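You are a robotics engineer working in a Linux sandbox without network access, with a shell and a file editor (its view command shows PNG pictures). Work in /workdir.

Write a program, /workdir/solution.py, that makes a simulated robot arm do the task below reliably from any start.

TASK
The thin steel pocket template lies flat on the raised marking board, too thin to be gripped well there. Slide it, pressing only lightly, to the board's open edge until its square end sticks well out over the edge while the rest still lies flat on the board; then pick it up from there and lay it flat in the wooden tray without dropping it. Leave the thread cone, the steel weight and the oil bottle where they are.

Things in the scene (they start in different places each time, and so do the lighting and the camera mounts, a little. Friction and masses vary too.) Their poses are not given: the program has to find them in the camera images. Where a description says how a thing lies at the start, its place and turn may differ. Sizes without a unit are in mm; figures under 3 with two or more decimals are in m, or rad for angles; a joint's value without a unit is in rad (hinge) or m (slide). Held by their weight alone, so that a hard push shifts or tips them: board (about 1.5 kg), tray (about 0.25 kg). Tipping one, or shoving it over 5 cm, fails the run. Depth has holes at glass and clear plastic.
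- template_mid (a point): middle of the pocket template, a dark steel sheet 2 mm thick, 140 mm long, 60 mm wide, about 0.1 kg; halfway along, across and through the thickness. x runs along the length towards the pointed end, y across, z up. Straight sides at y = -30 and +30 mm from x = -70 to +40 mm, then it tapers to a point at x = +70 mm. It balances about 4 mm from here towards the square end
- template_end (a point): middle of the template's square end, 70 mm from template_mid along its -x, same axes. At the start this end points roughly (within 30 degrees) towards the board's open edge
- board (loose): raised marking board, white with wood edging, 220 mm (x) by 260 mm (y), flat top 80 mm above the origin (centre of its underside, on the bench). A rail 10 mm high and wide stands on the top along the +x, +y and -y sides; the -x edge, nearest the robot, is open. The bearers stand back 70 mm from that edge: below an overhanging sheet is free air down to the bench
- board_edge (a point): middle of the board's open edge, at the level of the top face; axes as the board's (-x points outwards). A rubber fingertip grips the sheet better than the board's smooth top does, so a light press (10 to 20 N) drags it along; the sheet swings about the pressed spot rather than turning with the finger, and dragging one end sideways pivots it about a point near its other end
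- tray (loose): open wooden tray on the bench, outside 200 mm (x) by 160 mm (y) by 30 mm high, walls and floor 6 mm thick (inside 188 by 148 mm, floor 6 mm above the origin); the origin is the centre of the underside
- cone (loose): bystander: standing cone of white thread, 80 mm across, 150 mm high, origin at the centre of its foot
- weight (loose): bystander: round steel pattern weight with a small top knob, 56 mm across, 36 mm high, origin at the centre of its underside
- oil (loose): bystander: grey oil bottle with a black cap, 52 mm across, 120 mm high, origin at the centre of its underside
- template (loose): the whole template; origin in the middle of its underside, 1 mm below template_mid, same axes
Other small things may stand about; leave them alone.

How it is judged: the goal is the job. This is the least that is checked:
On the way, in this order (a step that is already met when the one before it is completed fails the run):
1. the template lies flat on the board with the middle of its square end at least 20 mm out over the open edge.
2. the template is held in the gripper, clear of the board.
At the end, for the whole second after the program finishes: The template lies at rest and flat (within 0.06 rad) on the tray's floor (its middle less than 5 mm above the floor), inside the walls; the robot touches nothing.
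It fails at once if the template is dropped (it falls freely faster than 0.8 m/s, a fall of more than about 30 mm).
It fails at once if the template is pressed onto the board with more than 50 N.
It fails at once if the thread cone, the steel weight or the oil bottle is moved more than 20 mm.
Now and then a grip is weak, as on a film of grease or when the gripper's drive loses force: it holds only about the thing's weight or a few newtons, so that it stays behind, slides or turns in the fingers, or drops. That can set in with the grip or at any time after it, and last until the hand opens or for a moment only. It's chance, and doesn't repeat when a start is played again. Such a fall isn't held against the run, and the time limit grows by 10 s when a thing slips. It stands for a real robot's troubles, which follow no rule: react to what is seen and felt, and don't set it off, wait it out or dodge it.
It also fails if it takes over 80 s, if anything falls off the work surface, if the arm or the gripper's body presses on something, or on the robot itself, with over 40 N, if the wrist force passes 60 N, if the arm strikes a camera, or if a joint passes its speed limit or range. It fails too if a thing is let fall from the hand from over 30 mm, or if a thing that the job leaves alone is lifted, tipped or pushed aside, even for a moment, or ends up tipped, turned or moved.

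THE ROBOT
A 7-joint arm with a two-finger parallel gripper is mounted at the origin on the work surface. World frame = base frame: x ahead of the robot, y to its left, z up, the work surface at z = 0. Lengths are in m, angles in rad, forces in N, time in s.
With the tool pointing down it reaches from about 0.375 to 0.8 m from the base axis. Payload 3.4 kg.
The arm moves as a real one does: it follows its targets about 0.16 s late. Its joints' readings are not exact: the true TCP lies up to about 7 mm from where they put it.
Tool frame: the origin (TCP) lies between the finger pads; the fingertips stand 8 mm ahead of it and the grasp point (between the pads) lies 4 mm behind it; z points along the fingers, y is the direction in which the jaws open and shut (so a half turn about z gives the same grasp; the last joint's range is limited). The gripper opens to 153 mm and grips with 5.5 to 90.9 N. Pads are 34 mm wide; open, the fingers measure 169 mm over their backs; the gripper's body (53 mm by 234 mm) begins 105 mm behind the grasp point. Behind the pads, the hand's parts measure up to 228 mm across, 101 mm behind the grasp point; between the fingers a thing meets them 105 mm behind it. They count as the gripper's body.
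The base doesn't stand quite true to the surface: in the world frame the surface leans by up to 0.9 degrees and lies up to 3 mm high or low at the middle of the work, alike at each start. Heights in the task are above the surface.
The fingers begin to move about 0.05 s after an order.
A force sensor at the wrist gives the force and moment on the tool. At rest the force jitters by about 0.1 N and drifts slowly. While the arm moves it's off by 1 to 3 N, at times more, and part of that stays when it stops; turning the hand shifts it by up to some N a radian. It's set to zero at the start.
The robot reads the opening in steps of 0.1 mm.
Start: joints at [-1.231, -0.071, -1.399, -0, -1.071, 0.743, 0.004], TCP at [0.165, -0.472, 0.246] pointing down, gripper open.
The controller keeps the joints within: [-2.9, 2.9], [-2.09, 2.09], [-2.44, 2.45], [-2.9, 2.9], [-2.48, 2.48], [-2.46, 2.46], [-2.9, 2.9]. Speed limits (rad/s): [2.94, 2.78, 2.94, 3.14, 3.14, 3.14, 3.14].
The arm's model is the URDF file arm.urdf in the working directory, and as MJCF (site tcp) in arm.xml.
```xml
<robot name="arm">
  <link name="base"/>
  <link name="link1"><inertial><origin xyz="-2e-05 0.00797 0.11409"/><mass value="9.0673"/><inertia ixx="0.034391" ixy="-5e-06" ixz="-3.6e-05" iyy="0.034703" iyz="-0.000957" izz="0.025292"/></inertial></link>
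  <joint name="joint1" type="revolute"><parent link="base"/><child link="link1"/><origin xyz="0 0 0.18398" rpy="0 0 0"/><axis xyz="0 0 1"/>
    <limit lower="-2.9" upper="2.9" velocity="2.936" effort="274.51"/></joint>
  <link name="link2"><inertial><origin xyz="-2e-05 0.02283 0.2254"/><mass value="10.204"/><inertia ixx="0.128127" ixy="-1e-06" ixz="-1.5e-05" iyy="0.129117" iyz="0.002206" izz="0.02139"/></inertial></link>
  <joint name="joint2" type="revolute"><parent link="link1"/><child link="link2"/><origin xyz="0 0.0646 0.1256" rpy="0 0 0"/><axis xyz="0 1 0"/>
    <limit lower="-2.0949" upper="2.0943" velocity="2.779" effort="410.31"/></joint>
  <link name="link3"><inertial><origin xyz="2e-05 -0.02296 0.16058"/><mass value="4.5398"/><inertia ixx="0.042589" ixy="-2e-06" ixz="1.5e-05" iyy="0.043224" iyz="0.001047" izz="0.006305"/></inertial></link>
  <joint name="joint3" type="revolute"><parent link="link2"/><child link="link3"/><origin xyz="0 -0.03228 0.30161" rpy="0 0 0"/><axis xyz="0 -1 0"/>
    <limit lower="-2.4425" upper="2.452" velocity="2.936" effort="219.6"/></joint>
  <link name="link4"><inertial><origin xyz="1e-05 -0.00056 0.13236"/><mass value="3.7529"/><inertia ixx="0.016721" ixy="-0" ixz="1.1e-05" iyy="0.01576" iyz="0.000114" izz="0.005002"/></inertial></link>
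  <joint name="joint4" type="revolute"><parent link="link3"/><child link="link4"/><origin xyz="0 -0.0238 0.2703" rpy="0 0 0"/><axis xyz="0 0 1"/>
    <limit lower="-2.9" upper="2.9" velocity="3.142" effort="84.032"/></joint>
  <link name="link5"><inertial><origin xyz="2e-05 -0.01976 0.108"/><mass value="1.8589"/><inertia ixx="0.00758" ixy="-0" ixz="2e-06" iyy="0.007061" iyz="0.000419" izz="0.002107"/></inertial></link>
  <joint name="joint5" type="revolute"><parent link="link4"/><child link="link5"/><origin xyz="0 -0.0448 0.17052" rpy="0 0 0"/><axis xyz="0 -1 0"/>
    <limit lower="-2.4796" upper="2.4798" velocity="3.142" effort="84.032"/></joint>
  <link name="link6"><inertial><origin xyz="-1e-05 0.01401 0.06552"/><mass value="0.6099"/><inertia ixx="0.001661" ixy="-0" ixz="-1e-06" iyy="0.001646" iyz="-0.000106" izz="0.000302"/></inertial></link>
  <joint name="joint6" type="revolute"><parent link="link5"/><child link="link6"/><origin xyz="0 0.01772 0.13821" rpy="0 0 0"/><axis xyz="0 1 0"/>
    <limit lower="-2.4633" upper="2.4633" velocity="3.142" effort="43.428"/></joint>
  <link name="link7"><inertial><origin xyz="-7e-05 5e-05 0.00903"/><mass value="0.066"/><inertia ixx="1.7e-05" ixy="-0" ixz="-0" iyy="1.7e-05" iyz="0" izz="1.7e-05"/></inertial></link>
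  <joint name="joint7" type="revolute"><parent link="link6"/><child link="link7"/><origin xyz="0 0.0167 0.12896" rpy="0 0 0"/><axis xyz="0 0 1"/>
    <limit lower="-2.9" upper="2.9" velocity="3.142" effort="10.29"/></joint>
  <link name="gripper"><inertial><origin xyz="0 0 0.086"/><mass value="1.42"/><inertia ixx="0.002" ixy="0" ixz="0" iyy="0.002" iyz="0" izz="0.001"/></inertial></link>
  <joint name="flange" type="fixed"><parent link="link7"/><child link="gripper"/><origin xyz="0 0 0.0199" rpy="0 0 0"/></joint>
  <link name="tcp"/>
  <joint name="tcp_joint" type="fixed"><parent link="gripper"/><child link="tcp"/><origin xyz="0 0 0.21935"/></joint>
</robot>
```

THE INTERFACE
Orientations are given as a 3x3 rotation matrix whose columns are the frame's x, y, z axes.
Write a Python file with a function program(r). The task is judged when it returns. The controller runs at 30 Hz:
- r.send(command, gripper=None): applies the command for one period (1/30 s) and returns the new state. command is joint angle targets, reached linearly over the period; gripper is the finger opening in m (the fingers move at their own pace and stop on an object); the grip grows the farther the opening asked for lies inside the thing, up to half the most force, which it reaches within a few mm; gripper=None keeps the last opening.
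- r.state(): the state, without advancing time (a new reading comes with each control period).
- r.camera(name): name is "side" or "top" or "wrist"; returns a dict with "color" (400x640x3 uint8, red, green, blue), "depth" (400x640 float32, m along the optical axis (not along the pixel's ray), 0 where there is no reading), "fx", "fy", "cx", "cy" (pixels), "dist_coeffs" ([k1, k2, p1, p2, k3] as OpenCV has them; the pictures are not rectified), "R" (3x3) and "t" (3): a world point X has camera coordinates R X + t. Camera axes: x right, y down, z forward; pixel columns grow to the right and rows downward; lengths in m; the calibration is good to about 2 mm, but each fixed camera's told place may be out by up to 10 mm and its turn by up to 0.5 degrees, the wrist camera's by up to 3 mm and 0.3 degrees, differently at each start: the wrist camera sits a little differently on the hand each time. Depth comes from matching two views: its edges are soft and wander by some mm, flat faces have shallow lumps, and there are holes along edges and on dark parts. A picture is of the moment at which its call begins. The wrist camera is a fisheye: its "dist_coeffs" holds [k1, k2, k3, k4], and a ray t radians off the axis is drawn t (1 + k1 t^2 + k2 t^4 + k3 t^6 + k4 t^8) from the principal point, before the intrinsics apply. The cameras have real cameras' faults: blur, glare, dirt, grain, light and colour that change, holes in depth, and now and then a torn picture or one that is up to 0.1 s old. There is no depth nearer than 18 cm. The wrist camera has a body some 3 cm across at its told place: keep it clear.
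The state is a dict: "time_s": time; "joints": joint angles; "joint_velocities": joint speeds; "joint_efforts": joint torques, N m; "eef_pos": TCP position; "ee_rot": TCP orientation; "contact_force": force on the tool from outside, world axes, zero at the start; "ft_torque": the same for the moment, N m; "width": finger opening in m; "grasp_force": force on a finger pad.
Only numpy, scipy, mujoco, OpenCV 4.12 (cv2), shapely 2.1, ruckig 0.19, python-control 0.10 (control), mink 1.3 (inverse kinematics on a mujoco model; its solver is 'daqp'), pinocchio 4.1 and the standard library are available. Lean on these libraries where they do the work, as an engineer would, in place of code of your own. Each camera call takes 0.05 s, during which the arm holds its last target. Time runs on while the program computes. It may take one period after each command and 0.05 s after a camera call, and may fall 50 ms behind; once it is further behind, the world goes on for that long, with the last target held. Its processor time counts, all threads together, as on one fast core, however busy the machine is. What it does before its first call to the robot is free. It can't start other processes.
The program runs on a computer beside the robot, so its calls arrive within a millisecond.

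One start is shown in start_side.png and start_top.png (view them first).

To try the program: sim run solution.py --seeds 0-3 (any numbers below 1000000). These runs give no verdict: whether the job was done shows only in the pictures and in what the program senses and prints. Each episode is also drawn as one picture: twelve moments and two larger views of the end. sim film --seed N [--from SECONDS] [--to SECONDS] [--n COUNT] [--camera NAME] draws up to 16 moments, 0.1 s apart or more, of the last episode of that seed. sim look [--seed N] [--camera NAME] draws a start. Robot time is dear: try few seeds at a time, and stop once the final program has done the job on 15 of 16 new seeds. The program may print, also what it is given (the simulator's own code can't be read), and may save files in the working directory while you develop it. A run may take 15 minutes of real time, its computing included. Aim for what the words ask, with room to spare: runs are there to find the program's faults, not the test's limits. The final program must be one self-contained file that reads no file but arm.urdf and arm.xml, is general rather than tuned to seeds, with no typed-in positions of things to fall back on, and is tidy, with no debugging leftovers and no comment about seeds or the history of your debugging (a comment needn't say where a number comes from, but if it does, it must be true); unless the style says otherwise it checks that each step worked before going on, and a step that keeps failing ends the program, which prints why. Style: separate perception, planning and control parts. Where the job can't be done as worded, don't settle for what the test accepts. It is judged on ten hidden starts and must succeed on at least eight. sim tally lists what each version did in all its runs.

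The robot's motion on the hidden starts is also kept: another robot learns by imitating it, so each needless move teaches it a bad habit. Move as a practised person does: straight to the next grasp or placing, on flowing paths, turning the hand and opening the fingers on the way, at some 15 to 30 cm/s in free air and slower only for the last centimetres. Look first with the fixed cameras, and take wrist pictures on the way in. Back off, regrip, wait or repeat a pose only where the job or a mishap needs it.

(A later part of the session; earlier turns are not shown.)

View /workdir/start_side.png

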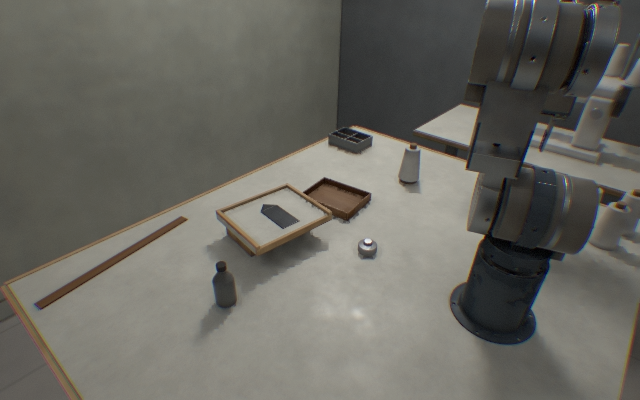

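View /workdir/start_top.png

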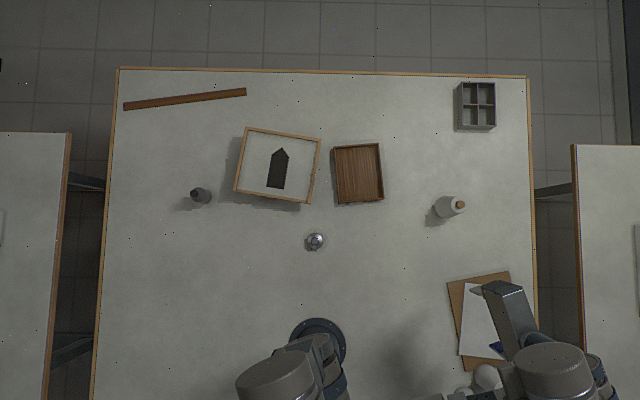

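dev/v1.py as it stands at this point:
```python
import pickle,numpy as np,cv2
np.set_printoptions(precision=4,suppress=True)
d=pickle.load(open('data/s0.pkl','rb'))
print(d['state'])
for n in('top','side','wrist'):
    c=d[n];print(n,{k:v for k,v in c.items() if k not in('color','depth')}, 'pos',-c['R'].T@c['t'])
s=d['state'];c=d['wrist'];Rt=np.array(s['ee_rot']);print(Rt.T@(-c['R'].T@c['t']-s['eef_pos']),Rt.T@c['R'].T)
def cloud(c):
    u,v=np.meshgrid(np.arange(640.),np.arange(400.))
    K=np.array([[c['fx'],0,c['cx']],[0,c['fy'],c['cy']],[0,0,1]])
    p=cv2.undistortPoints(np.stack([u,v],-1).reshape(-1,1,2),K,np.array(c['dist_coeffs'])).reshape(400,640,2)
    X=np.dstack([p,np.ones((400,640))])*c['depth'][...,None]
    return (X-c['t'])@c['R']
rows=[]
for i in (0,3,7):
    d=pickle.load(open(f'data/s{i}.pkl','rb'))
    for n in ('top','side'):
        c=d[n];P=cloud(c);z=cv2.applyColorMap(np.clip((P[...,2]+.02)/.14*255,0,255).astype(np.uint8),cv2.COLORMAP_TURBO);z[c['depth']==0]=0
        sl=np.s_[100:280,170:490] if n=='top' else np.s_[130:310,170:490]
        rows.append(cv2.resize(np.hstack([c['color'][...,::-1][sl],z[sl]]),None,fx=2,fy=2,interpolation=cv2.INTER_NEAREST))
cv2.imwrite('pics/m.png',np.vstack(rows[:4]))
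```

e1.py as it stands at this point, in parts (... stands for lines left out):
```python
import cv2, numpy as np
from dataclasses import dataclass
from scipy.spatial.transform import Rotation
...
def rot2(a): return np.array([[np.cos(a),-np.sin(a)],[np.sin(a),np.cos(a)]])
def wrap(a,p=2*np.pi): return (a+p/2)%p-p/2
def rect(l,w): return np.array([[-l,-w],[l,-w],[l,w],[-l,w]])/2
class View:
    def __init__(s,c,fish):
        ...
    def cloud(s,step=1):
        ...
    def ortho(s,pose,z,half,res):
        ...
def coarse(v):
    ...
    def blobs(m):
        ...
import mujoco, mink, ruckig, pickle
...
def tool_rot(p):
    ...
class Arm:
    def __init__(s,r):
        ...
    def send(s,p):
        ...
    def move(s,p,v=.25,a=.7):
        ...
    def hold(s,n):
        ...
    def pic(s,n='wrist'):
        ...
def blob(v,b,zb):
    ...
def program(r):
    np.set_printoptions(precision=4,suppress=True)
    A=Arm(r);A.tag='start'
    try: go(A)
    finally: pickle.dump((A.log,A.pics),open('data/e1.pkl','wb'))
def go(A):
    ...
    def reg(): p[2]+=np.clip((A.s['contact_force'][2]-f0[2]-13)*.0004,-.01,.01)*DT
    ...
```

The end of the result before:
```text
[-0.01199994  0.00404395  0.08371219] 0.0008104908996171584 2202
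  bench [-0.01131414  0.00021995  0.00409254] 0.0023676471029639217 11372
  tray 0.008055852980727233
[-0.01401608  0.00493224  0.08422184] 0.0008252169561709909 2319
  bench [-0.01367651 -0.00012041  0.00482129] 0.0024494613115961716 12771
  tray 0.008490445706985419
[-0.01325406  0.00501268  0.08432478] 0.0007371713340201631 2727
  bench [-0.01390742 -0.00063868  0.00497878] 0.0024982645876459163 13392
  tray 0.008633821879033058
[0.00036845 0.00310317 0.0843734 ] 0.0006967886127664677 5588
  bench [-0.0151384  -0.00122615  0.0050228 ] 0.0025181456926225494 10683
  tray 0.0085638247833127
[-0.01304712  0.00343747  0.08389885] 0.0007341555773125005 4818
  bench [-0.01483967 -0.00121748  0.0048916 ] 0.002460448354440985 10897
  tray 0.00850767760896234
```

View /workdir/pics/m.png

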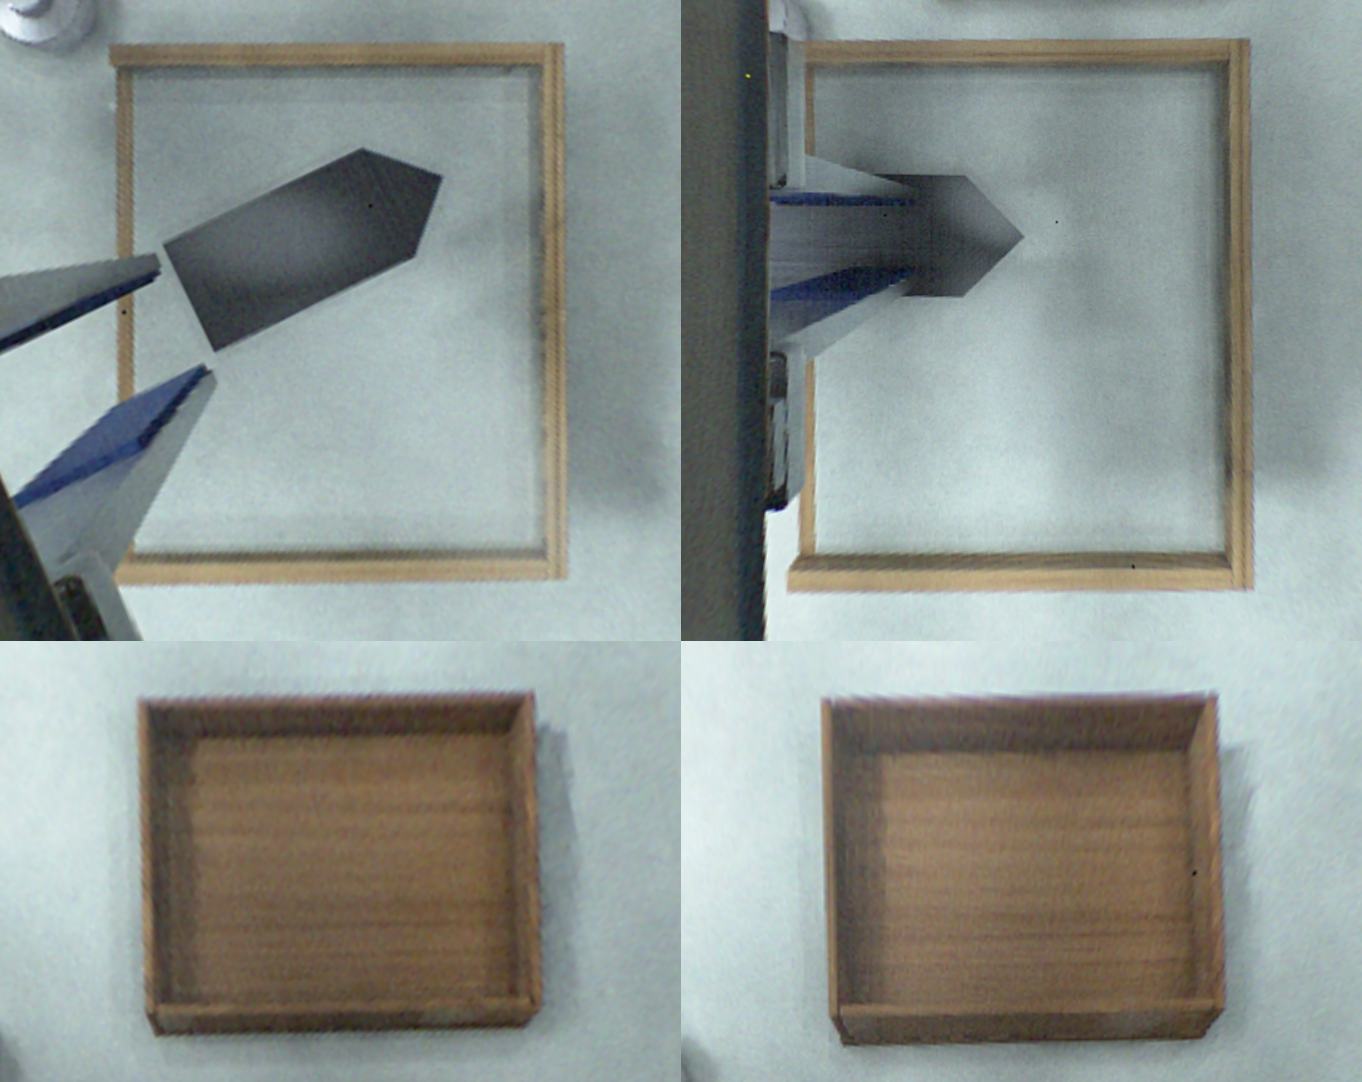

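```bash
cd /workdir; rm e1.py; cat > solution.py <<'E'
"""Slide a thin steel template over the edge of its board, pick it up and lay it in a tray.

Both fingertips press on the sheet near its point and draw it, square to the open edge,
out over that edge. The jaws then grip the overhang across its width and carry it to the tray.

Frames are 4x4 matrices with z up. The board's lies in the middle of its top face, the
tray's in the middle of its floor, the sheet's in the middle of its top face, and the
hand's between the fingertips, with x towards the wrist camera and y along the jaws.
"""
from dataclasses import dataclass

import cv2
import mink
import mujoco
import numpy as np
import ruckig
import shapely
from scipy.spatial.transform import Rotation

# ---------------------------------------------------------------- dimensions (m)

SHEET = np.array([[-0.07, -0.03], [0.04, -0.03], [0.07, 0.0], [0.04, 0.03], [-0.07, 0.03]])
SHEET_HALF_LENGTH, SHEET_WIDTH, SHEET_THICKNESS, SHEET_BALANCE = 0.07, 0.06, 0.002, -0.004
BOARD_SIZE, BOARD_HEIGHT, RAIL = np.array([0.22, 0.26]), 0.08, 0.01
TRAY_SIZE, TRAY_HEIGHT, TRAY_WALL = np.array([0.2, 0.16]), 0.03, 0.006
PAD_HALF_WIDTH, FINGER_THICKNESS, TIP_AHEAD_OF_TCP = 0.017, 0.008, 0.008
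BODY_SIZE, BODY_ABOVE_TIPS = np.array([0.053, 0.234]), 0.113


class Failure(Exception):
    """A step cannot be completed; the message says why."""


# ---------------------------------------------------------------- geometry

def frame(x=0.0, y=0.0, z=0.0, yaw=0.0, pitch=0.0, roll=0.0):
    T = np.eye(4)
    T[:3, :3] = Rotation.from_euler("ZYX", [yaw, pitch, roll]).as_matrix()
    T[:3, 3] = x, y, z
    return T


def coordinates(T):
    """The inverse of frame()."""
    return np.r_[T[:3, 3], Rotation.from_matrix(T[:3, :3]).as_euler("ZYX")]


def heading(T):
    return np.arctan2(T[1, 0], T[0, 0])


def wrap(angle, period=2 * np.pi):
    return (angle + period / 2) % period - period / 2


def relative(A, B):
    """Frame B as seen from frame A."""
    return np.linalg.inv(A) @ B


def apply(T, points):
    """Points of frame T (2-D ones lie in its plane) in the parent frame."""
    points = np.asarray(points)
    return points @ T[:3, :points.shape[-1]].T + T[:3, 3]


def local(T, points):
    return (points - T[:3, 3]) @ T[:3, :3]


def raised(T, height):
    T = T.copy()
    T[2, 3] += height
    return T


def at_height(T, z):
    return raised(T, z - T[2, 3])


def on_plane(plane, x, y, yaw):
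    """The frame at (x, y) that lies in the plane z = plane . (x, y, 1)."""
    z_axis = np.array([-plane[0], -plane[1], 1.0])
    x_axis = np.array([np.cos(yaw), np.sin(yaw), plane[0] * np.cos(yaw) + plane[1] * np.sin(yaw)])
    axes = np.column_stack([x_axis, np.cross(z_axis, x_axis), z_axis])
    T = frame(x, y, plane @ [x, y, 1.0])
    T[:3, :3] = axes / np.linalg.norm(axes, axis=0)
    return T


def tilt_between(A, B):
    return np.arccos(np.clip(A[:3, 2] @ B[:3, 2], -1.0, 1.0))


def rectangle(size):
    return np.array([[-1, -1], [1, -1], [1, 1], [-1, 1]]) * np.asarray(size) / 2


def footprint(T, corners):
    return shapely.Polygon(apply(T, corners)[:, :2])


# ---------------------------------------------------------------- perception

FLAT = np.array([0.05, 0.05, 1e-6, 1e-6, 1e-6, 0.5])     # how far a fit may shift and turn a frame
FREE = np.array([0.05, 0.05, 0.02, 0.2, 0.2, 0.5])
GOOD_FIT = 0.6                                           # share of an outline that must be found


class View:
    """One picture with its calibration; wrist pictures also know where the hand hides the scene."""

    def __init__(self, shot, hand=None, opening=0.0):
        self.depth, self.hand, self.opening = shot["depth"], hand, opening
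        self.R, self.t = np.asarray(shot["R"], float), np.asarray(shot["t"], float)
        self.K = np.array([[shot["fx"], 0, shot["cx"]], [0, shot["fy"], shot["cy"]], [0, 0, 1.0]])
        self.distortion = np.asarray(shot["dist_coeffs"], float)
        self.lens = cv2 if hand is None else cv2.fisheye
        self.position = -self.R.T @ self.t
        log = np.log(cv2.GaussianBlur(shot["color"].astype(np.float32), (3, 3), 0.6) + 8)
        # Each of these images is low on its material and high on what surrounds it.
        self.wood = log[..., 2] - log[..., 0]
        self.steel = log[..., 0] - 0.7 * self.wood

    def sample(self, image, points):
        """Values of an image at a 2-D array of world points; NaN outside the picture."""
        ahead = (points @ self.R.T + self.t).reshape(-1, 1, 3)
        pixels = self.lens.projectPoints(ahead, rvec=np.zeros(3), tvec=np.zeros(3), **self._intrinsics())[0]
        pixels = pixels.reshape(*points.shape[:2], 2).astype(np.float32)
        return cv2.remap(image, pixels, None, cv2.INTER_LINEAR, borderValue=np.nan)

    def _intrinsics(self):
        names = ("cameraMatrix", "distCoeffs") if self.lens is cv2 else ("K", "D")
        return dict(zip(names, (self.K, self.distortion)))

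    def overhead(self, image, T, size, cell):
        """The image rectified onto a rectangle in the plane of T."""
        columns = np.column_stack([T[:3, 0] * cell, T[:3, 1] * cell, apply(T, -size / 2)])
        homography = self.R @ columns + np.outer(self.t, [0, 0, 1])
        maps = self.lens.initUndistortRectifyMap(self.K, self.distortion, np.linalg.inv(homography), np.eye(3),
                                                 tuple(int(n) + 1 for n in size / cell), cv2.CV_32FC1)
        return cv2.remap(image, *maps, cv2.INTER_LINEAR, borderMode=cv2.BORDER_REPLICATE)

    def cloud(self, step):
        """World points of every step-th pixel with depth, and their rows and columns."""
        rows, cols = (step * i for i in np.nonzero(self.depth[::step, ::step] > 0))
        pixels = np.column_stack([cols, rows]).astype(float)[:, None]
        rays = self.lens.undistortPoints(pixels, self.K, self.distortion)[:, 0]
        points = np.column_stack([rays, np.ones(len(rays))]) * self.depth[rows, cols, None]
        return (points - self.t) @ self.R, (rows, cols)

    def hidden(self, points):
        """Whether the gripper's body or a finger stands between the camera and each point."""
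        hidden = np.zeros(len(points), bool)
        if self.hand is None:
            return hidden
        eye = local(self.hand, self.position)
        rays = local(self.hand, points) - eye + 1e-9
        inner, outer = self.opening / 2 - 0.003, self.opening / 2 + FINGER_THICKNESS + 0.006
        x = PAD_HALF_WIDTH + 0.004
        boxes = [([-x, inner, 0], [x, outer, 0.2]), ([-x, -outer, 0], [x, -inner, 0.2]),
                 ([*(-BODY_SIZE / 2 - 0.003), BODY_ABOVE_TIPS - 0.005], [*(BODY_SIZE / 2 + 0.003), 0.3])]
        for box in boxes:
            crossings = (np.array(box)[:, None] - eye) / rays
            hidden |= crossings.min(0).max(1) < np.minimum(crossings.max(0).min(1), 1.0)
        return hidden


def fit_plane(points, tolerances=(0.01, 0.005, 0.003)):
    """Coefficients of the dominant plane z = a x + b y + c, or None if there are too few points."""
    design = np.column_stack([points[:, :2], np.ones(len(points))])
    keep, plane = np.ones(len(points), bool), None
    for tolerance in (*tolerances, 0.0):
        if keep.sum() < 30:
            return None
        plane = np.linalg.lstsq(design[keep], points[keep, 2], rcond=None)[0]
        keep = np.abs(design @ plane - points[:, 2]) < tolerance
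    return plane


def fit_outline(view, image, T, corners, heights, reach, freedom=FLAT):
    """Move frame T until its outline lies on the edges in the image.

    Side i of the outline starts at corners[i] and lies at heights[i]. Returns the frame and
    the share of the outline's visible part that was found.
    """
    points, tangents = [], []
    for start, end, height in zip(corners, np.roll(corners, -1, 0), np.broadcast_to(heights, len(corners))):
        length = np.linalg.norm(end - start)
        for share in np.linspace(0.1, 0.9, 6 + int(length / 0.015)):
            points.append([*(start + share * (end - start)), height])
            tangents.append([*((end - start) / length), 0.0])
    points, tangents = np.array(points), np.array(tangents)
    normals = np.cross(tangents, [0, 0, 1.0])
    pixel = np.linalg.norm(T[:3, 3] - view.position) / view.K[0, 0]
    moved, support = np.zeros(6), 0.0
    for span in (reach, reach / 2, 0.0):
        offsets = np.arange(-int(span / pixel) - 5, int(span / pixel) + 6) * pixel
        profiles = view.sample(image, apply(T, points[:, None] + offsets[:, None] * normals[:, None]))
        visible = np.isfinite(profiles).all(1) & ~view.hidden(apply(T, points))
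        if visible.sum() < 12:
            return T, 0.0
        profiles, p, n = profiles[visible], points[visible], normals[visible]
        rise = profiles[:, 2:] - profiles[:, :-2]
        best = 1 + rise[:, 1:-1].argmax(1)
        before, peak, after = np.take_along_axis(rise, best[:, None] + [-1, 0, 1], 1).T
        between = np.clip((after - before) / np.maximum(2 * (2 * peak - before - after), 1e-6), -0.5, 0.5)
        found = p + (offsets[best + 1] + between * pixel)[:, None] * n
        # Each edge point must come to lie in the plane through its ray and its side's direction.
        across = np.cross(tangents[visible], found - local(T, view.position))
        across /= np.linalg.norm(across, axis=1, keepdims=True)
        error = np.sum(across * (found - p), 1)
        jacobian = np.hstack([across, np.cross(p, across)])
        strong, step, prior = peak > 0.08, np.zeros(6), np.diag(freedom ** -2.0)
        for scale in np.geomspace(span + 2 * pixel, 0.7 * pixel, 8):
            weighted = jacobian.T * strong / (1 + ((error - jacobian @ step) / scale) ** 2) ** 2 / pixel ** 2
            step = np.linalg.solve(weighted @ jacobian + prior, weighted @ error - prior @ moved)
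        T = T @ frame(*step[:3], *step[:2:-1])
        moved += step
        support = np.mean(strong & (np.abs(error - jacobian @ step) < 1.3 * pixel))
    return T, support


def fit_sheet(view, sheet, reach, freedom=FLAT):
    return fit_outline(view, view.steel, sheet, SHEET, 0.0, reach, freedom)


def fit_board(view, board, reach):
    return fit_outline(view, view.wood, board, rectangle(BOARD_SIZE), [RAIL, RAIL, RAIL, 0.0], reach)


def fit_tray(view, tray, reach):
    """A wall that faces the camera is outlined by its foot, the others by their rims."""
    x, y = local(tray, view.position)[:2] / (TRAY_SIZE / 2)
    heights = np.where([y < -1, x > 1, y > 1, x < -1], 0.0, TRAY_HEIGHT) - TRAY_WALL
    return fit_outline(view, view.wood, tray, rectangle(TRAY_SIZE), heights, reach)


def sheet_candidates(view, surface, size, yaws, count, cell=0.003):
    """The most sheet-like patches on a rectangle of a surface, as frames."""
    image = view.overhead(view.steel, surface, size, cell)
    half = int(0.09 / cell)
    scores = []
    for yaw in yaws:
        inside = np.zeros((2 * half + 1, 2 * half + 1), np.uint8)
        outline = apply(frame(yaw=yaw), SHEET)[:, :2] / cell + half
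        cv2.fillConvexPoly(inside, np.round(outline * 16).astype(np.int32), 1, shift=4)
        rim = inside - cv2.erode(inside, np.ones((7, 7)))
        around = cv2.dilate(inside, np.ones((5, 5))) - inside
        scores.append(cv2.filter2D(image, -1, (around / around.sum() - rim / rim.sum()).astype(np.float32)))
    best_yaw, score = np.argmax(scores, 0), np.max(scores, 0)
    candidates = []
    for _ in range(count):
        row, col = np.unravel_index(score.argmax(), score.shape)
        x, y = np.array([col, row]) * cell - size / 2
        candidates.append(surface @ frame(x, y, SHEET_THICKNESS, yaws[best_yaw[row, col]]))
        cv2.circle(score, (int(col), int(row)), int(0.03 / cell), -1e3, -1)
    return candidates


def find_rectangle(points, size, name, cell=0.005):
    """(x, y, yaw) of the patch of points that best matches a rectangle of the given size."""
    best, least = None, 0.06
    if len(points):
        origin = points[:, :2].min(0) - 5 * cell
        cells = ((points[:, :2] - origin) / cell).astype(int)
        grid = np.zeros(cells.max(0)[::-1] + 6, np.uint8)
        grid[cells[:, 1], cells[:, 0]] = 1
        grid = cv2.morphologyEx(grid, cv2.MORPH_CLOSE, np.ones((3, 3)))
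        grid = cv2.morphologyEx(grid, cv2.MORPH_OPEN, np.ones((5, 5)))
        for contour in cv2.findContours(grid, cv2.RETR_EXTERNAL, cv2.CHAIN_APPROX_SIMPLE)[0]:
            centre, sides, degrees = cv2.minAreaRect(((contour + 0.5) * cell + origin).astype(np.float32))
            for measured, turn in ((sides, 0), (sides[::-1], 90)):
                mismatch = np.abs(size - measured).sum()
                if mismatch < least:
                    best, least = (*centre, wrap(np.radians(degrees + turn), np.pi)), mismatch
    if best is None:
        raise Failure(f"the {name} is not to be seen")
    return best


@dataclass
class Scene:
    """What is known of the things, in the frame in which the cameras see them."""
    board: np.ndarray
    tray: np.ndarray
    sheet: np.ndarray
    obstacles: np.ndarray        # points on everything else that stands on the bench
    touch_offset: float = 0.0    # height at which the fingers meet a surface, less its seen height

    @property
    def bench(self):
        return self.board @ frame(z=-BOARD_HEIGHT)

    def overhang(self):
        """How far the middle of the square end is out over the open edge."""
        end = apply(relative(self.board, self.sheet), [-SHEET_HALF_LENGTH, 0.0])
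        return -BOARD_SIZE[0] / 2 - end[0]

    def sheet_on_board(self):
        x, y, z = local(self.board, self.sheet[:3, 3])
        return (abs(x) < BOARD_SIZE[0] / 2 and abs(y) < BOARD_SIZE[1] / 2 and abs(z - SHEET_THICKNESS) < 0.003
                and tilt_between(self.board, self.sheet) < 0.04)

    def sheet_in_tray(self):
        corners = apply(relative(self.tray, self.sheet), SHEET)
        return bool((np.abs(corners[:, :2]) < TRAY_SIZE / 2 - TRAY_WALL + 0.003).all()
                    and corners[:, 2].max() < TRAY_HEIGHT / 2)


def survey(view):
    """Find everything in a picture of the top camera."""
    points, pixels = view.cloud(1)
    reachable = (points[:, 0] > 0.2) & (np.hypot(points[:, 0], points[:, 1]) < 0.95) & (points[:, 2] > -0.04)
    points, wood = points[reachable], view.wood[pixels][reachable]
    bench = fit_plane(points[points[:, 2] < 0.03][::7], (0.012, 0.006, 0.005))
    if bench is None:
        raise Failure("the bench is not to be seen")
    height = points[:, 2] - points[:, :2] @ bench[:2] - bench[2]
    wooden = wood < np.median(wood[np.abs(height) < 0.005]) - 0.22

    place = find_rectangle(points[np.abs(height - BOARD_HEIGHT - 0.005) < 0.025], BOARD_SIZE, "board")
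    board, board_fit = fit_board(view, on_plane(bench + [0, 0, BOARD_HEIGHT], *place), 0.012)
    place = find_rectangle(points[wooden & (height < TRAY_HEIGHT + 0.015)], TRAY_SIZE, "tray")
    tray, tray_fit = fit_tray(view, on_plane(bench + [0, 0, TRAY_WALL], *place), 0.012)
    guess, = sheet_candidates(view, board, BOARD_SIZE - 3 * RAIL, np.arange(-0.8, 0.81, 0.1), 1)
    sheet, sheet_fit = fit_sheet(view, guess, 0.008)
    if min(board_fit, tray_fit, sheet_fit) < GOOD_FIT:
        raise Failure("the outline of the board, the tray or the template is unclear from above")

    others = (height > 0.015) & (height < 0.2)
    for T, size in ((board, BOARD_SIZE), (tray, TRAY_SIZE)):
        others &= (np.abs(local(T, points)[:, :2]) > size / 2 + 0.015).any(1)
    return Scene(board, tray, sheet, points[others][::3])


def register(view, scene):
    """Refine the top camera's scene with a wrist picture taken above the board."""
    points, _ = view.cloud(4)
    offset = np.abs(local(scene.board, points))
    plane = fit_plane(points[(offset < [*(BOARD_SIZE / 2 - 0.035), 0.03]).all(1)], (0.01, 0.004, 0.002, 0.0015))
    if plane is None:
        raise Failure("the wrist camera has no depth on the board")
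    board, board_fit = fit_board(view, on_plane(plane, *scene.board[:2, 3], heading(scene.board)), 0.03)
    correction = board @ np.linalg.inv(scene.board)
    sheet, sheet_fit = fit_sheet(view, correction @ scene.sheet, 0.008)
    if min(board_fit, sheet_fit) < GOOD_FIT:
        raise Failure("the outline of the board or the template is unclear from the wrist")
    tray, tray_fit = fit_tray(view, correction @ scene.tray, 0.01)
    if tray_fit < GOOD_FIT:
        tray = correction @ scene.tray
    return Scene(board, tray, sheet, apply(correction, scene.obstacles))


def track_on_board(view, scene, expected):
    """The board and the sheet that lies flat on it near the expected frame."""
    board, board_fit = fit_board(view, scene.board, 0.012)
    sheet, sheet_fit = fit_sheet(view, expected, 0.012)
    if sheet_fit < GOOD_FIT:
        yaws = heading(expected) - heading(board) + np.arange(-0.8, 0.81, 0.1)
        fits = [fit_sheet(view, T, 0.008) for T in sheet_candidates(view, board, BOARD_SIZE, yaws, 3)]
        sheet, sheet_fit = max(fits, key=lambda fit: fit[1])
    if min(board_fit, sheet_fit) < GOOD_FIT:
        raise Failure("the template is not to be seen on the board")
    return board, sheet


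def sheet_in_hand(view, hold):
    """The sheet's frame relative to the hand, if it is still about where it was gripped."""
    sheet, support = fit_sheet(view, view.hand @ hold, 0.008, FREE)
    return relative(view.hand, sheet) if support > GOOD_FIT else None


def search(view, scene, near):
    """Find the sheet wherever it lies near a point: on the board, the bench or the tray, flat or leaning."""
    points, _ = view.cloud(2)
    x, y, _ = local(scene.bench, near)
    fits = []
    for height in (0.003, 0.025, BOARD_HEIGHT):
        level = scene.bench @ frame(x, y, height)
        for guess in sheet_candidates(view, level, np.array([0.45, 0.45]), np.arange(0, 2 * np.pi, 0.13), 4, 0.004):
            offset = np.abs(local(guess, points) - [-0.008, 0, 0])
            plane = fit_plane(points[(offset < [0.045, 0.018, 0.05]).all(1)])
            if plane is None or np.hypot(*plane[:2]) > 1.0:
                continue
            for turn in (0.0, np.pi):
                sheet = on_plane(plane, *guess[:2, 3], heading(guess) + turn)
                sheet, support = fit_sheet(view, sheet, 0.016, np.array([0.05, 0.05, 0.001, 0.02, 0.02, 0.5]))
                fits.append((sheet, support * (1 - 0.5 * view.hidden(apply(sheet, SHEET)).mean())))
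    sheet, support = max(fits, key=lambda fit: fit[1], default=(None, 0.0))
    if support < GOOD_FIT:
        raise Failure("the template is not to be seen")
    return settle(sheet, scene)


def settle(sheet, scene):
    """Lay a measured sheet exactly onto the board, tray floor or bench if it lies about flat there."""
    for surface in (scene.board, scene.tray, scene.bench):
        x, y, z, yaw, _, _ = coordinates(relative(surface, sheet))
        over = surface is not scene.tray or (np.abs([x, y]) < TRAY_SIZE / 2).all()
        if over and abs(z - SHEET_THICKNESS) < 0.005 and tilt_between(surface, sheet) < 0.05:
            return surface @ frame(x, y, SHEET_THICKNESS, yaw)
    return sheet


# ---------------------------------------------------------------- planning

OVERHANG, ENOUGH_OVERHANG = 0.05, 0.04   # the sheet would tip off at 0.066
PRESS_AT = 0.027       # along the sheet: near its point the press stays over the board's bearers
PRESS_PITCH = 0.012    # puts the load on the fingertips' front ends
PRESS_OPENING, GRIP_OPENING, SQUEEZE_OPENING = 0.028, 0.08, 0.05
EDGE_GAP = 0.009       # between the fingers and the board's edge
BITE = 0.004           # of the fingertips below the sheet
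HOP = 0.012            # of the fingertips above a sheet that they pass over
CARRY_CLEARANCE = 0.02


def look_pose(scene):
    """On the way in to the press, where the fingers leave most of the sheet in view."""
    return scene.sheet @ frame(-0.015, 0, 0.05)


def press_pose(scene):
    return raised(scene.sheet @ frame(PRESS_AT, pitch=PRESS_PITCH), scene.touch_offset)


def overhang_goal(scene):
    """The sheet square to the open edge and out over it, straight ahead of the pressed spot."""
    y = local(scene.board, apply(scene.sheet, [PRESS_AT, 0.0]))[1]
    room = BOARD_SIZE[1] / 2 - RAIL - SHEET_WIDTH / 2 - 0.02
    return scene.board @ frame(SHEET_HALF_LENGTH - OVERHANG - BOARD_SIZE[0] / 2, np.clip(y, -room, room),
                               SHEET_THICKNESS)


def overhang_grip(scene, sheet):
    """The hand astride the overhang, as near the board's edge as the fingers may come."""
    on_board = relative(scene.board, sheet)
    corners = apply(on_board, rectangle([2 * PAD_HALF_WIDTH, GRIP_OPENING + 2 * FINGER_THICKNESS]))
    along = (-BOARD_SIZE[0] / 2 - EDGE_GAP - corners[:, 0].max()) / on_board[0, 0]
    return raised(sheet @ frame(along, 0, -SHEET_THICKNESS - BITE), scene.touch_offset)


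def ready_to_grip(scene):
    """Whether the overhang is long and straight enough for most of each pad to bear on it."""
    along = relative(scene.sheet, overhang_grip(scene, scene.sheet))[0, 3]
    return (scene.overhang() > ENOUGH_OVERHANG and along > 0.008 - SHEET_HALF_LENGTH
            and abs(heading(relative(scene.board, scene.sheet))) < 0.6)


def hand_clearance(scene, hand, opening):
    """Horizontal room round the hand's body and fingers to whatever stands as high as they do."""
    body = footprint(hand, rectangle(BODY_SIZE))
    fingers = footprint(hand, rectangle([2 * PAD_HALF_WIDTH, opening + 2 * FINGER_THICKNESS]))
    tall = scene.obstacles[scene.obstacles[:, 2] > hand[2, 3] + BODY_ABOVE_TIPS - 0.03]
    room = [fingers.distance(footprint(scene.board, rectangle(BOARD_SIZE)))]
    if len(tall):
        room.append(body.distance(shapely.multipoints(tall[:, :2])))
    return min(room)


def place_pose(scene, hold):
    """The hand's frame that lays the held sheet lengthwise in the tray, as centrally as room allows."""
    turn = 0.0 if hold[0, 0] > 0 else np.pi
    poses = [scene.tray @ frame(0, y, SHEET_THICKNESS, turn) @ np.linalg.inv(hold)
             for y in (0.0, 0.008, -0.008, 0.016, -0.016)]
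    pose = max(poses, key=lambda T: min(hand_clearance(scene, T, GRIP_OPENING), 0.035))
    lowest = local(scene.tray, apply(pose, rectangle([2 * PAD_HALF_WIDTH, SHEET_WIDTH])))[:, 2].min()
    return raised(pose, scene.touch_offset - lowest)


def passing_height(scene, start, end, radius):
    """The fingertip height that clears everything within a radius of the way between two frames."""
    way = shapely.LineString([start[:2, 3], end[:2, 3]]).buffer(radius)
    near = shapely.contains_xy(way, *scene.obstacles[:, :2].T)
    tops = [scene.tray[2, 3] + TRAY_HEIGHT - TRAY_WALL, *scene.obstacles[near, 2]]
    if way.intersects(footprint(scene.board, rectangle(BOARD_SIZE))):
        tops.append(scene.board[2, 3] + RAIL)
    return max(tops) + scene.touch_offset + CARRY_CLEARANCE


def approach_route(scene, start, goal):
    """Straight to the goal, unless the hand has to stay high until it is past something tall."""
    a, b = coordinates(start), coordinates(goal)
    for share in np.linspace(0.95, 0.3, 14):
        via = frame(*(a + share * (b - a)))
        near = np.linalg.norm(scene.obstacles[:, :2] - via[:2, 3], axis=1) < 0.1
        if near.any() and scene.obstacles[near, 2].max() + 0.04 > via[2, 3]:
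            return [at_height(via, max(a[2], passing_height(scene, start, via, 0.1) + 0.02)), goal]
    return [goal]


# ---------------------------------------------------------------- control

PERIOD = 1 / 30
FAST, NEAR, DRAG, CREEP = 0.28, 0.12, 0.09, 0.009        # m/s
PRESS_FORCE, TOUCH_FORCE, BUMP_FORCE = 9.0, 3.0, 8.0     # N
ARM_STIFFNESS = 1e4                                      # N/m, vertically at the fingertips
CREEP_FROM = 0.005
HAND_IN_TOOL = frame(z=TIP_AHEAD_OF_TCP) @ np.diag([-1.0, 1.0, -1.0, 1.0])


@dataclass
class Leg:
    """A straight move, which the next leg joins once only `blend` of it is left."""
    goal: np.ndarray
    speed: float = FAST
    blend: float = 0.0


def sample_legs(start, legs):
    """Hand coordinates for each control period, and the index of the period in which each leg ends."""
    moves, ends, begin, origin = [], [], 0, start
    for leg in legs:
        change = coordinates(leg.goal) - origin
        change[3:] = wrap(change[3:])
        length = max(np.linalg.norm(change[:3]), 0.2 * np.linalg.norm(change[3:]), 1e-4)
        request, profile = ruckig.InputParameter(1), ruckig.Trajectory(1)
        request.target_position, request.max_velocity = [length], [leg.speed]
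        request.max_acceleration, request.max_jerk = [0.8], [6.0]
        ruckig.Ruckig(1).calculate(request, profile)
        times = np.arange(1, np.ceil(profile.duration / PERIOD) + 1) * PERIOD
        covered = np.array([profile.at_time(min(t, profile.duration))[0][0] for t in times])
        moves.append((begin, np.outer(np.diff(covered, prepend=0.0) / length, change)))
        ends.append(begin + len(times) - 1)
        begin += min(len(times), 1 + np.searchsorted(covered, length - leg.blend))
        origin = origin + change
    steps = np.zeros((max(ends) + 1, 6))
    for begin, move in moves:
        steps[begin:begin + len(move)] += move
    return start + np.cumsum(steps, 0), ends


class Arm:
    """Cartesian motion of the hand, guarded by the wrist's force sensor."""

    def __init__(self, robot):
        model = mujoco.MjModel.from_xml_path("arm.xml")
        self.robot, self.state = robot, robot.state()
        self.configuration = mink.Configuration(model, np.array(self.state["joints"], float))
        self.reach = mink.FrameTask("tcp", "site", position_cost=1.0, orientation_cost=0.5)
        self.posture = mink.PostureTask(model, [0, 0.002, 0.002, 0.02, 0.002, 0.002, 0])
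        self.posture.set_target(np.array([0, 0.3, -1.2, 0, -1.0, 0.64, 0]))
        self.limits = [mink.ConfigurationLimit(model)]
        self.target, self.opening = coordinates(self.hand), None

    @property
    def hand(self):
        tool = frame(*self.state["eef_pos"])
        tool[:3, :3] = self.state["ee_rot"]
        return tool @ HAND_IN_TOOL

    @property
    def commanded(self):
        return frame(*self.target)

    @property
    def force(self):
        return np.array(self.state["contact_force"])

    def holding(self):
        return abs(self.state["width"] - SHEET_WIDTH) < 0.005 and self.state["grasp_force"] > 0.3

    def view(self, name):
        self.state = self.robot.state()
        shot = self.robot.camera(name)
        return View(shot, self.hand, self.state["width"]) if name == "wrist" else View(shot)

    def send(self, target):
        self.target = np.array(target)
        self.reach.set_target(mink.SE3.from_matrix(self.commanded @ np.linalg.inv(HAND_IN_TOOL)))
        for _ in range(2):
            step = mink.solve_ik(self.configuration, [self.reach, self.posture], 1.0, "daqp",
                                 damping=1e-4, limits=self.limits)
            self.configuration.integrate_inplace(step, 1.0)
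        self.state = self.robot.send(self.configuration.q, self.opening)

    def wait(self, seconds, until=lambda: False):
        for _ in range(round(seconds / PERIOD)):
            self.send(self.target)
            if until():
                return True
        return False

    def move(self, legs, stop=lambda: False, after=None):
        """Follow the legs; returns False if stop(), or a check in after = {leg: check}, cuts that short."""
        path, ends = sample_legs(self.target, legs)
        checks = {ends[leg]: check for leg, check in (after or {}).items()}
        for index, target in enumerate(path):
            self.send(target)
            if stop() or (index in checks and not checks[index]()):
                return False
        return True

    def touch_down(self, legs, goal, force, overshoot=0.01, stop=lambda: False, after=None):
        """Follow the legs and then creep down onto a surface at the goal, to rest on it with a force.

        Returns whether the surface was met there.
        """
        free = [self.force]
        touched = False

        def done():
            nonlocal touched
            self.unloaded = np.median(free[-8:], axis=0)
            free.append(self.force)
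            change = self.force - self.unloaded
            low = self.hand[2, 3] < goal[2, 3] + CREEP_FROM + 0.006
            touched = low and change[2] > TOUCH_FORCE
            return touched or np.linalg.norm(change) > BUMP_FORCE or stop()

        creep = [Leg(raised(goal, CREEP_FROM), NEAR, 0.001), Leg(raised(goal, -overshoot), CREEP)]
        self.move(legs + creep, done, after)
        if touched:
            self.target[2] = self.hand[2, 3] - force / ARM_STIFFNESS
        else:
            self.target = coordinates(self.hand)
        return touched

    def drag(self, goal):
        """Move along the touched surface with a steady press; returns False if the contact goes wrong."""
        path, _ = sample_legs(self.target, [Leg(goal, DRAG)])
        depth = 0.0
        for target in [*path, *[path[-1]] * 4]:
            load = self.force - self.unloaded
            if np.linalg.norm(load) > 3 * PRESS_FORCE:
                return False
            depth += np.clip(5 * (PRESS_FORCE - load[2]) / ARM_STIFFNESS, -0.01, 0.004) * PERIOD
            self.send(target - [0, 0, depth, 0, 0, 0])
        return True

    def grip(self):
        self.opening = SQUEEZE_OPENING
        self.wait(1.2, until=lambda: self.state["grasp_force"] > 25 or self.state["width"] < SHEET_WIDTH - 0.006)
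        self.wait(0.07)
        return self.holding() and self.state["grasp_force"] > 15

    def release(self):
        self.opening = GRIP_OPENING
        self.wait(1.0, until=lambda: self.state["width"] > SHEET_WIDTH + 0.008)


# ---------------------------------------------------------------- the job

class Job:
    def __init__(self, robot):
        self.arm, self.scene = Arm(robot), None

    def look(self, camera, interpret, *args):
        """Interpret a picture, taking another if it is spoilt."""
        for pictures_left in (2, 1, 0):
            try:
                return interpret(self.arm.view(camera), *args)
            except Failure:
                if not pictures_left:
                    raise

    def approach(self):
        arm = self.arm
        scene = self.look("top", survey)
        arm.opening = PRESS_OPENING
        arm.move([Leg(T, FAST, 0.05) for T in approach_route(scene, arm.commanded, look_pose(scene))])
        arm.wait(0.1)
        self.scene = self.look("wrist", register, scene)

    def slide(self):
        """Draw the sheet out over the edge and bring the open fingers above the overhang."""
        arm, scene = self.arm, self.scene
        arm.opening = PRESS_OPENING
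        press = press_pose(scene)
        if not arm.touch_down([Leg(raised(press, HOP + 0.004), FAST, 0.012)], press, PRESS_FORCE):
            raise Failure("the fingertips did not meet the template where it was seen")
        pressed = relative(scene.sheet, arm.hand)
        goal = overhang_goal(scene)
        arm.drag(goal @ relative(scene.sheet, arm.commanded))
        scene.touch_offset = local(goal, arm.hand[:3, 3])[2] - PAD_HALF_WIDTH * PRESS_PITCH

        def open_fingers():
            arm.opening = GRIP_OPENING
            return True

        above = raised(overhang_grip(scene, goal), BITE + SHEET_THICKNESS + HOP)
        arm.move([Leg(raised(arm.commanded, HOP), NEAR, 0.003), Leg(above)], after={0: open_fingers})
        arm.wait(0.1)
        scene.board, scene.sheet = self.look("wrist", track_on_board, scene, goal)
        print("overhang", scene.overhang(), "skew", heading(relative(scene.board, scene.sheet)), scene.touch_offset)

    def pick_from_edge(self):
        arm, scene = self.arm, self.scene
        grip = overhang_grip(scene, scene.sheet)
        arm.opening = GRIP_OPENING
        rest = arm.force
        above = raised(grip, BITE + SHEET_THICKNESS + HOP)
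        legs = [Leg(above, FAST, 0.004), Leg(grip, NEAR / 2)]
        if not arm.move(legs, stop=lambda: np.linalg.norm(arm.force - rest) > BUMP_FORCE):
            return False
        arm.wait(0.1)
        return arm.grip()

    def carry(self):
        arm, scene = self.arm, self.scene
        hold = relative(raised(arm.hand, -scene.touch_offset), scene.sheet)
        hold = frame(hold[0, 3], 0, hold[2, 3])
        place = place_pose(scene, hold)
        height = passing_height(scene, arm.commanded, place, 0.1)

        def still_level():
            seen = sheet_in_hand(arm.view("wrist"), hold)
            print("in hand", None if seen is None else coordinates(seen).round(4), coordinates(hold).round(4))
            return True

        legs = [Leg(at_height(arm.commanded, height), NEAR, 0.01), Leg(at_height(place, height), FAST, 0.03)]
        ok = arm.touch_down(legs, place, 0.0, stop=lambda: not arm.holding(), after={0: still_level, 1: still_level})
        print("placed", ok, arm.hand[2, 3] - place[2, 3])
        if ok:
            arm.release()
        return ok

    def run(self):
        self.approach()
        self.slide()
        print(ready_to_grip(self.scene), self.pick_from_edge())
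        self.carry()
        self.arm.opening = GRIP_OPENING
        self.arm.move([Leg(raised(self.arm.commanded, 0.08))])
        self.arm.wait(0.1)
        self.scene.sheet = self.look("wrist", search, self.scene, self.arm.hand[:3, 3])
        print(self.scene.sheet_in_tray(), coordinates(relative(self.scene.tray, self.scene.sheet)).round(4))


def program(r):
    try:
        Job(r).run()
    except Failure as failure:
        print("Stopped:", failure)
E
cat > dev/off.py <<'E'
import sys,pickle,time;sys.path.insert(0,'/workdir')
import solution as S
from solution import *
np.set_printoptions(precision=4,suppress=True,linewidth=200)
_f=S.fit_outline
def f(*a,**k):
    r=_f(*a,**k);sup.append(round(float(r[1]),2));return r
S.fit_outline=f;sup=[]
def mk(n,c,s):
    if n!='wrist':return View(c)
    T=frame(*s['eef_pos']);T[:3,:3]=s['ee_rot'];return View(c,T@HAND_IN_TOOL,s['width'])
if __name__=='__main__':
  for i in range(10):
    d=pickle.load(open(f'data/s{i}.pkl','rb'))
    for k in('top','top2'):
        sup.clear();t=time.process_time();sc=survey(View(d[k]));print(i,*[coordinates(T)[[0,1,3]] for T in(sc.board,sc.tray,sc.sheet)],sup,len(sc.obstacles),round(time.process_time()-t,3),len(approach_route(sc,frame(.165,-.472,.238,-1.23),look_pose(sc))))
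  log,pics=pickle.load(open('data/e1.pkl','rb'));sc=survey(mk(*pics[0][1:]))
  for p in pics[1:4]:
    sup.clear();t=time.process_time();s2=register(mk(*p[1:]),sc);print(*[coordinates(T) for T in(s2.board,s2.tray,s2.sheet)],sup,time.process_time()-t)
  sup.clear();t=time.process_time();b,s=track_on_board(mk(*pics[5][1:]),s2,overhang_goal(s2));print(coordinates(b),coordinates(s),sup,time.process_time()-t)
  sup.clear();t=time.process_time();s=search(mk(*pics[1][1:]),s2,b[:3,3]);print(coordinates(s),sup,time.process_time()-t)
E
OMP_NUM_THREADS=1 OPENBLAS_NUM_THREADS=1 python dev/off.py
```

```text
0 [ 0.6399  0.1731 -0.2191] [ 0.5816 -0.1218  0.1082] [0.6587 0.195  0.1117] [0.99, 1.0, 1.0] 534 0.086 1
0 [ 0.6399  0.173  -0.2185] [ 0.5816 -0.1219  0.1078] [0.6587 0.195  0.1106] [0.99, 1.0, 1.0] 532 0.075 1
1 [ 0.5844 -0.1847  0.1978] [ 0.6528  0.203  -0.0157] [ 0.5663 -0.1679  0.0523] [1.0, 0.77, 1.0] 497 0.072 1
1 [ 0.5844 -0.1847  0.1979] [ 0.6527  0.2031 -0.0135] [ 0.5663 -0.1679  0.0525] [1.0, 0.77, 1.0] 483 0.078 2
2 [ 0.6006  0.1733 -0.1847] [ 0.5674 -0.1934 -0.2281] [ 0.606   0.178  -0.2412] [1.0, 0.76, 0.96] 421 0.075 1
2 [ 0.6006  0.1733 -0.1851] [ 0.5677 -0.1931 -0.2119] [ 0.6061  0.1779 -0.2433] [1.0, 0.77, 0.96] 446 0.071 1
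3 [ 0.5209 -0.1527  0.0389] [ 0.5392  0.1597 -0.1661] [ 0.5101 -0.1618 -0.0295] [1.0, 0.99, 1.0] 468 0.075 2
3 [ 0.5209 -0.1527  0.0389] [ 0.5394  0.1597 -0.1621] [ 0.5101 -0.1618 -0.0305] [1.0, 0.97, 1.0] 465 0.071 1
4 [ 0.6251  0.2215 -0.1904] [ 0.5692 -0.1658 -0.1742] [ 0.6334  0.2535 -0.2536] [1.0, 0.97, 1.0] 470 0.072 1
4 [ 0.6252  0.2215 -0.1905] [ 0.5687 -0.1656 -0.1768] [ 0.6334  0.2536 -0.2558] [1.0, 0.96, 1.0] 478 0.069 1
5 [ 0.6183 -0.1286 -0.1014] [ 0.647   0.1176 -0.2352] [ 0.6348 -0.1182 -0.1669] [1.0, 0.99, 1.0] 461 0.074 1
5 [ 0.6183 -0.1287 -0.1013] [ 0.647   0.1177 -0.2341] [ 0.6348 -0.1182 -0.1665] [1.0, 1.0, 1.0] 468 0.071 1
6 [ 0.6002  0.1625 -0.0533] [ 0.6194 -0.1166 -0.088 ] [ 0.5874  0.1272 -0.4888] [1.0, 0.86, 0.98] 477 0.069 1
6 [ 0.6004  0.1625 -0.0553] [ 0.6196 -0.1178 -0.0899] [ 0.5877  0.1272 -0.4955] [1.0, 0.89, 1.0] 506 0.07 1
7 [ 0.5852 -0.1024 -0.1162] [0.6174 0.1809 0.1655] [ 0.5834 -0.1176 -0.3427] [1.0, 0.66, 1.0] 470 0.076 1
7 [ 0.5852 -0.1023 -0.1162] [0.6185 0.1812 0.1579] [ 0.5833 -0.1176 -0.3421] [1.0, 0.63, 1.0] 437 0.07 1
8 [0.5876 0.1958 0.1251] [ 0.6338 -0.2128 -0.0806] [ 0.5895  0.1754 -0.171 ] [1.0, 0.87, 1.0] 534 0.069 1
8 [0.5875 0.1957 0.1252] [ 0.6336 -0.214  -0.0802] [ 0.5894  0.1753 -0.169 ] [1.0, 0.83, 1.0] 546 0.065 1
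9 [ 0.6486 -0.1394  0.1186] [0.587  0.1394 0.2036] [ 0.6472 -0.1404 -0.3282] [1.0, 0.99, 1.0] 475 0.072 1
9 [ 0.6486 -0.1394  0.1195] [0.5869 0.139  0.2049] [ 0.6471 -0.1405 -0.3305] [1.0, 0.99, 0.98] 457 0.072 1
[ 0.6033  0.1584  0.0842 -0.0601  0.0159 -0.0026] [ 0.6195 -0.121   0.0104 -0.0793  0.0158 -0.0029] [ 0.5898  0.123   0.0865 -0.4979  0.0133 -0.0091] [1.0, 1.0, 0.72] 0.012344498999999676
[ 0.6032  0.1586  0.0846 -0.061   0.0189  0.001 ] [ 0.6203 -0.1208  0.0097 -0.0883  0.0189  0.0005] [ 0.5899  0.1232  0.0868 -0.5008  0.0175 -0.0072] [1.0, 1.0, 0.72] 0.011052568000000207
[ 0.6033  0.1588  0.0848 -0.0601  0.0205  0.0007] [ 0.6213 -0.1208  0.0099 -0.087   0.0205  0.0001] [ 0.5902  0.1233  0.087  -0.5026  0.0188 -0.0082] [1.0, 1.0, 0.61] 0.010987238999999871
[ 0.6038  0.1587  0.0848 -0.0589  0.0205  0.0007] [ 0.5326  0.1245  0.0882 -0.037   0.0205  0.0011] [0.95, 0.41, 0.56, 0.64, 1.0] 0.02891453200000038
[ 0.5898  0.123   0.087  -0.4977  0.0188 -0.0081] [0.08, 0.0, 1.0, 0.65, 0.65, 0.66] 0.19219782100000016
```

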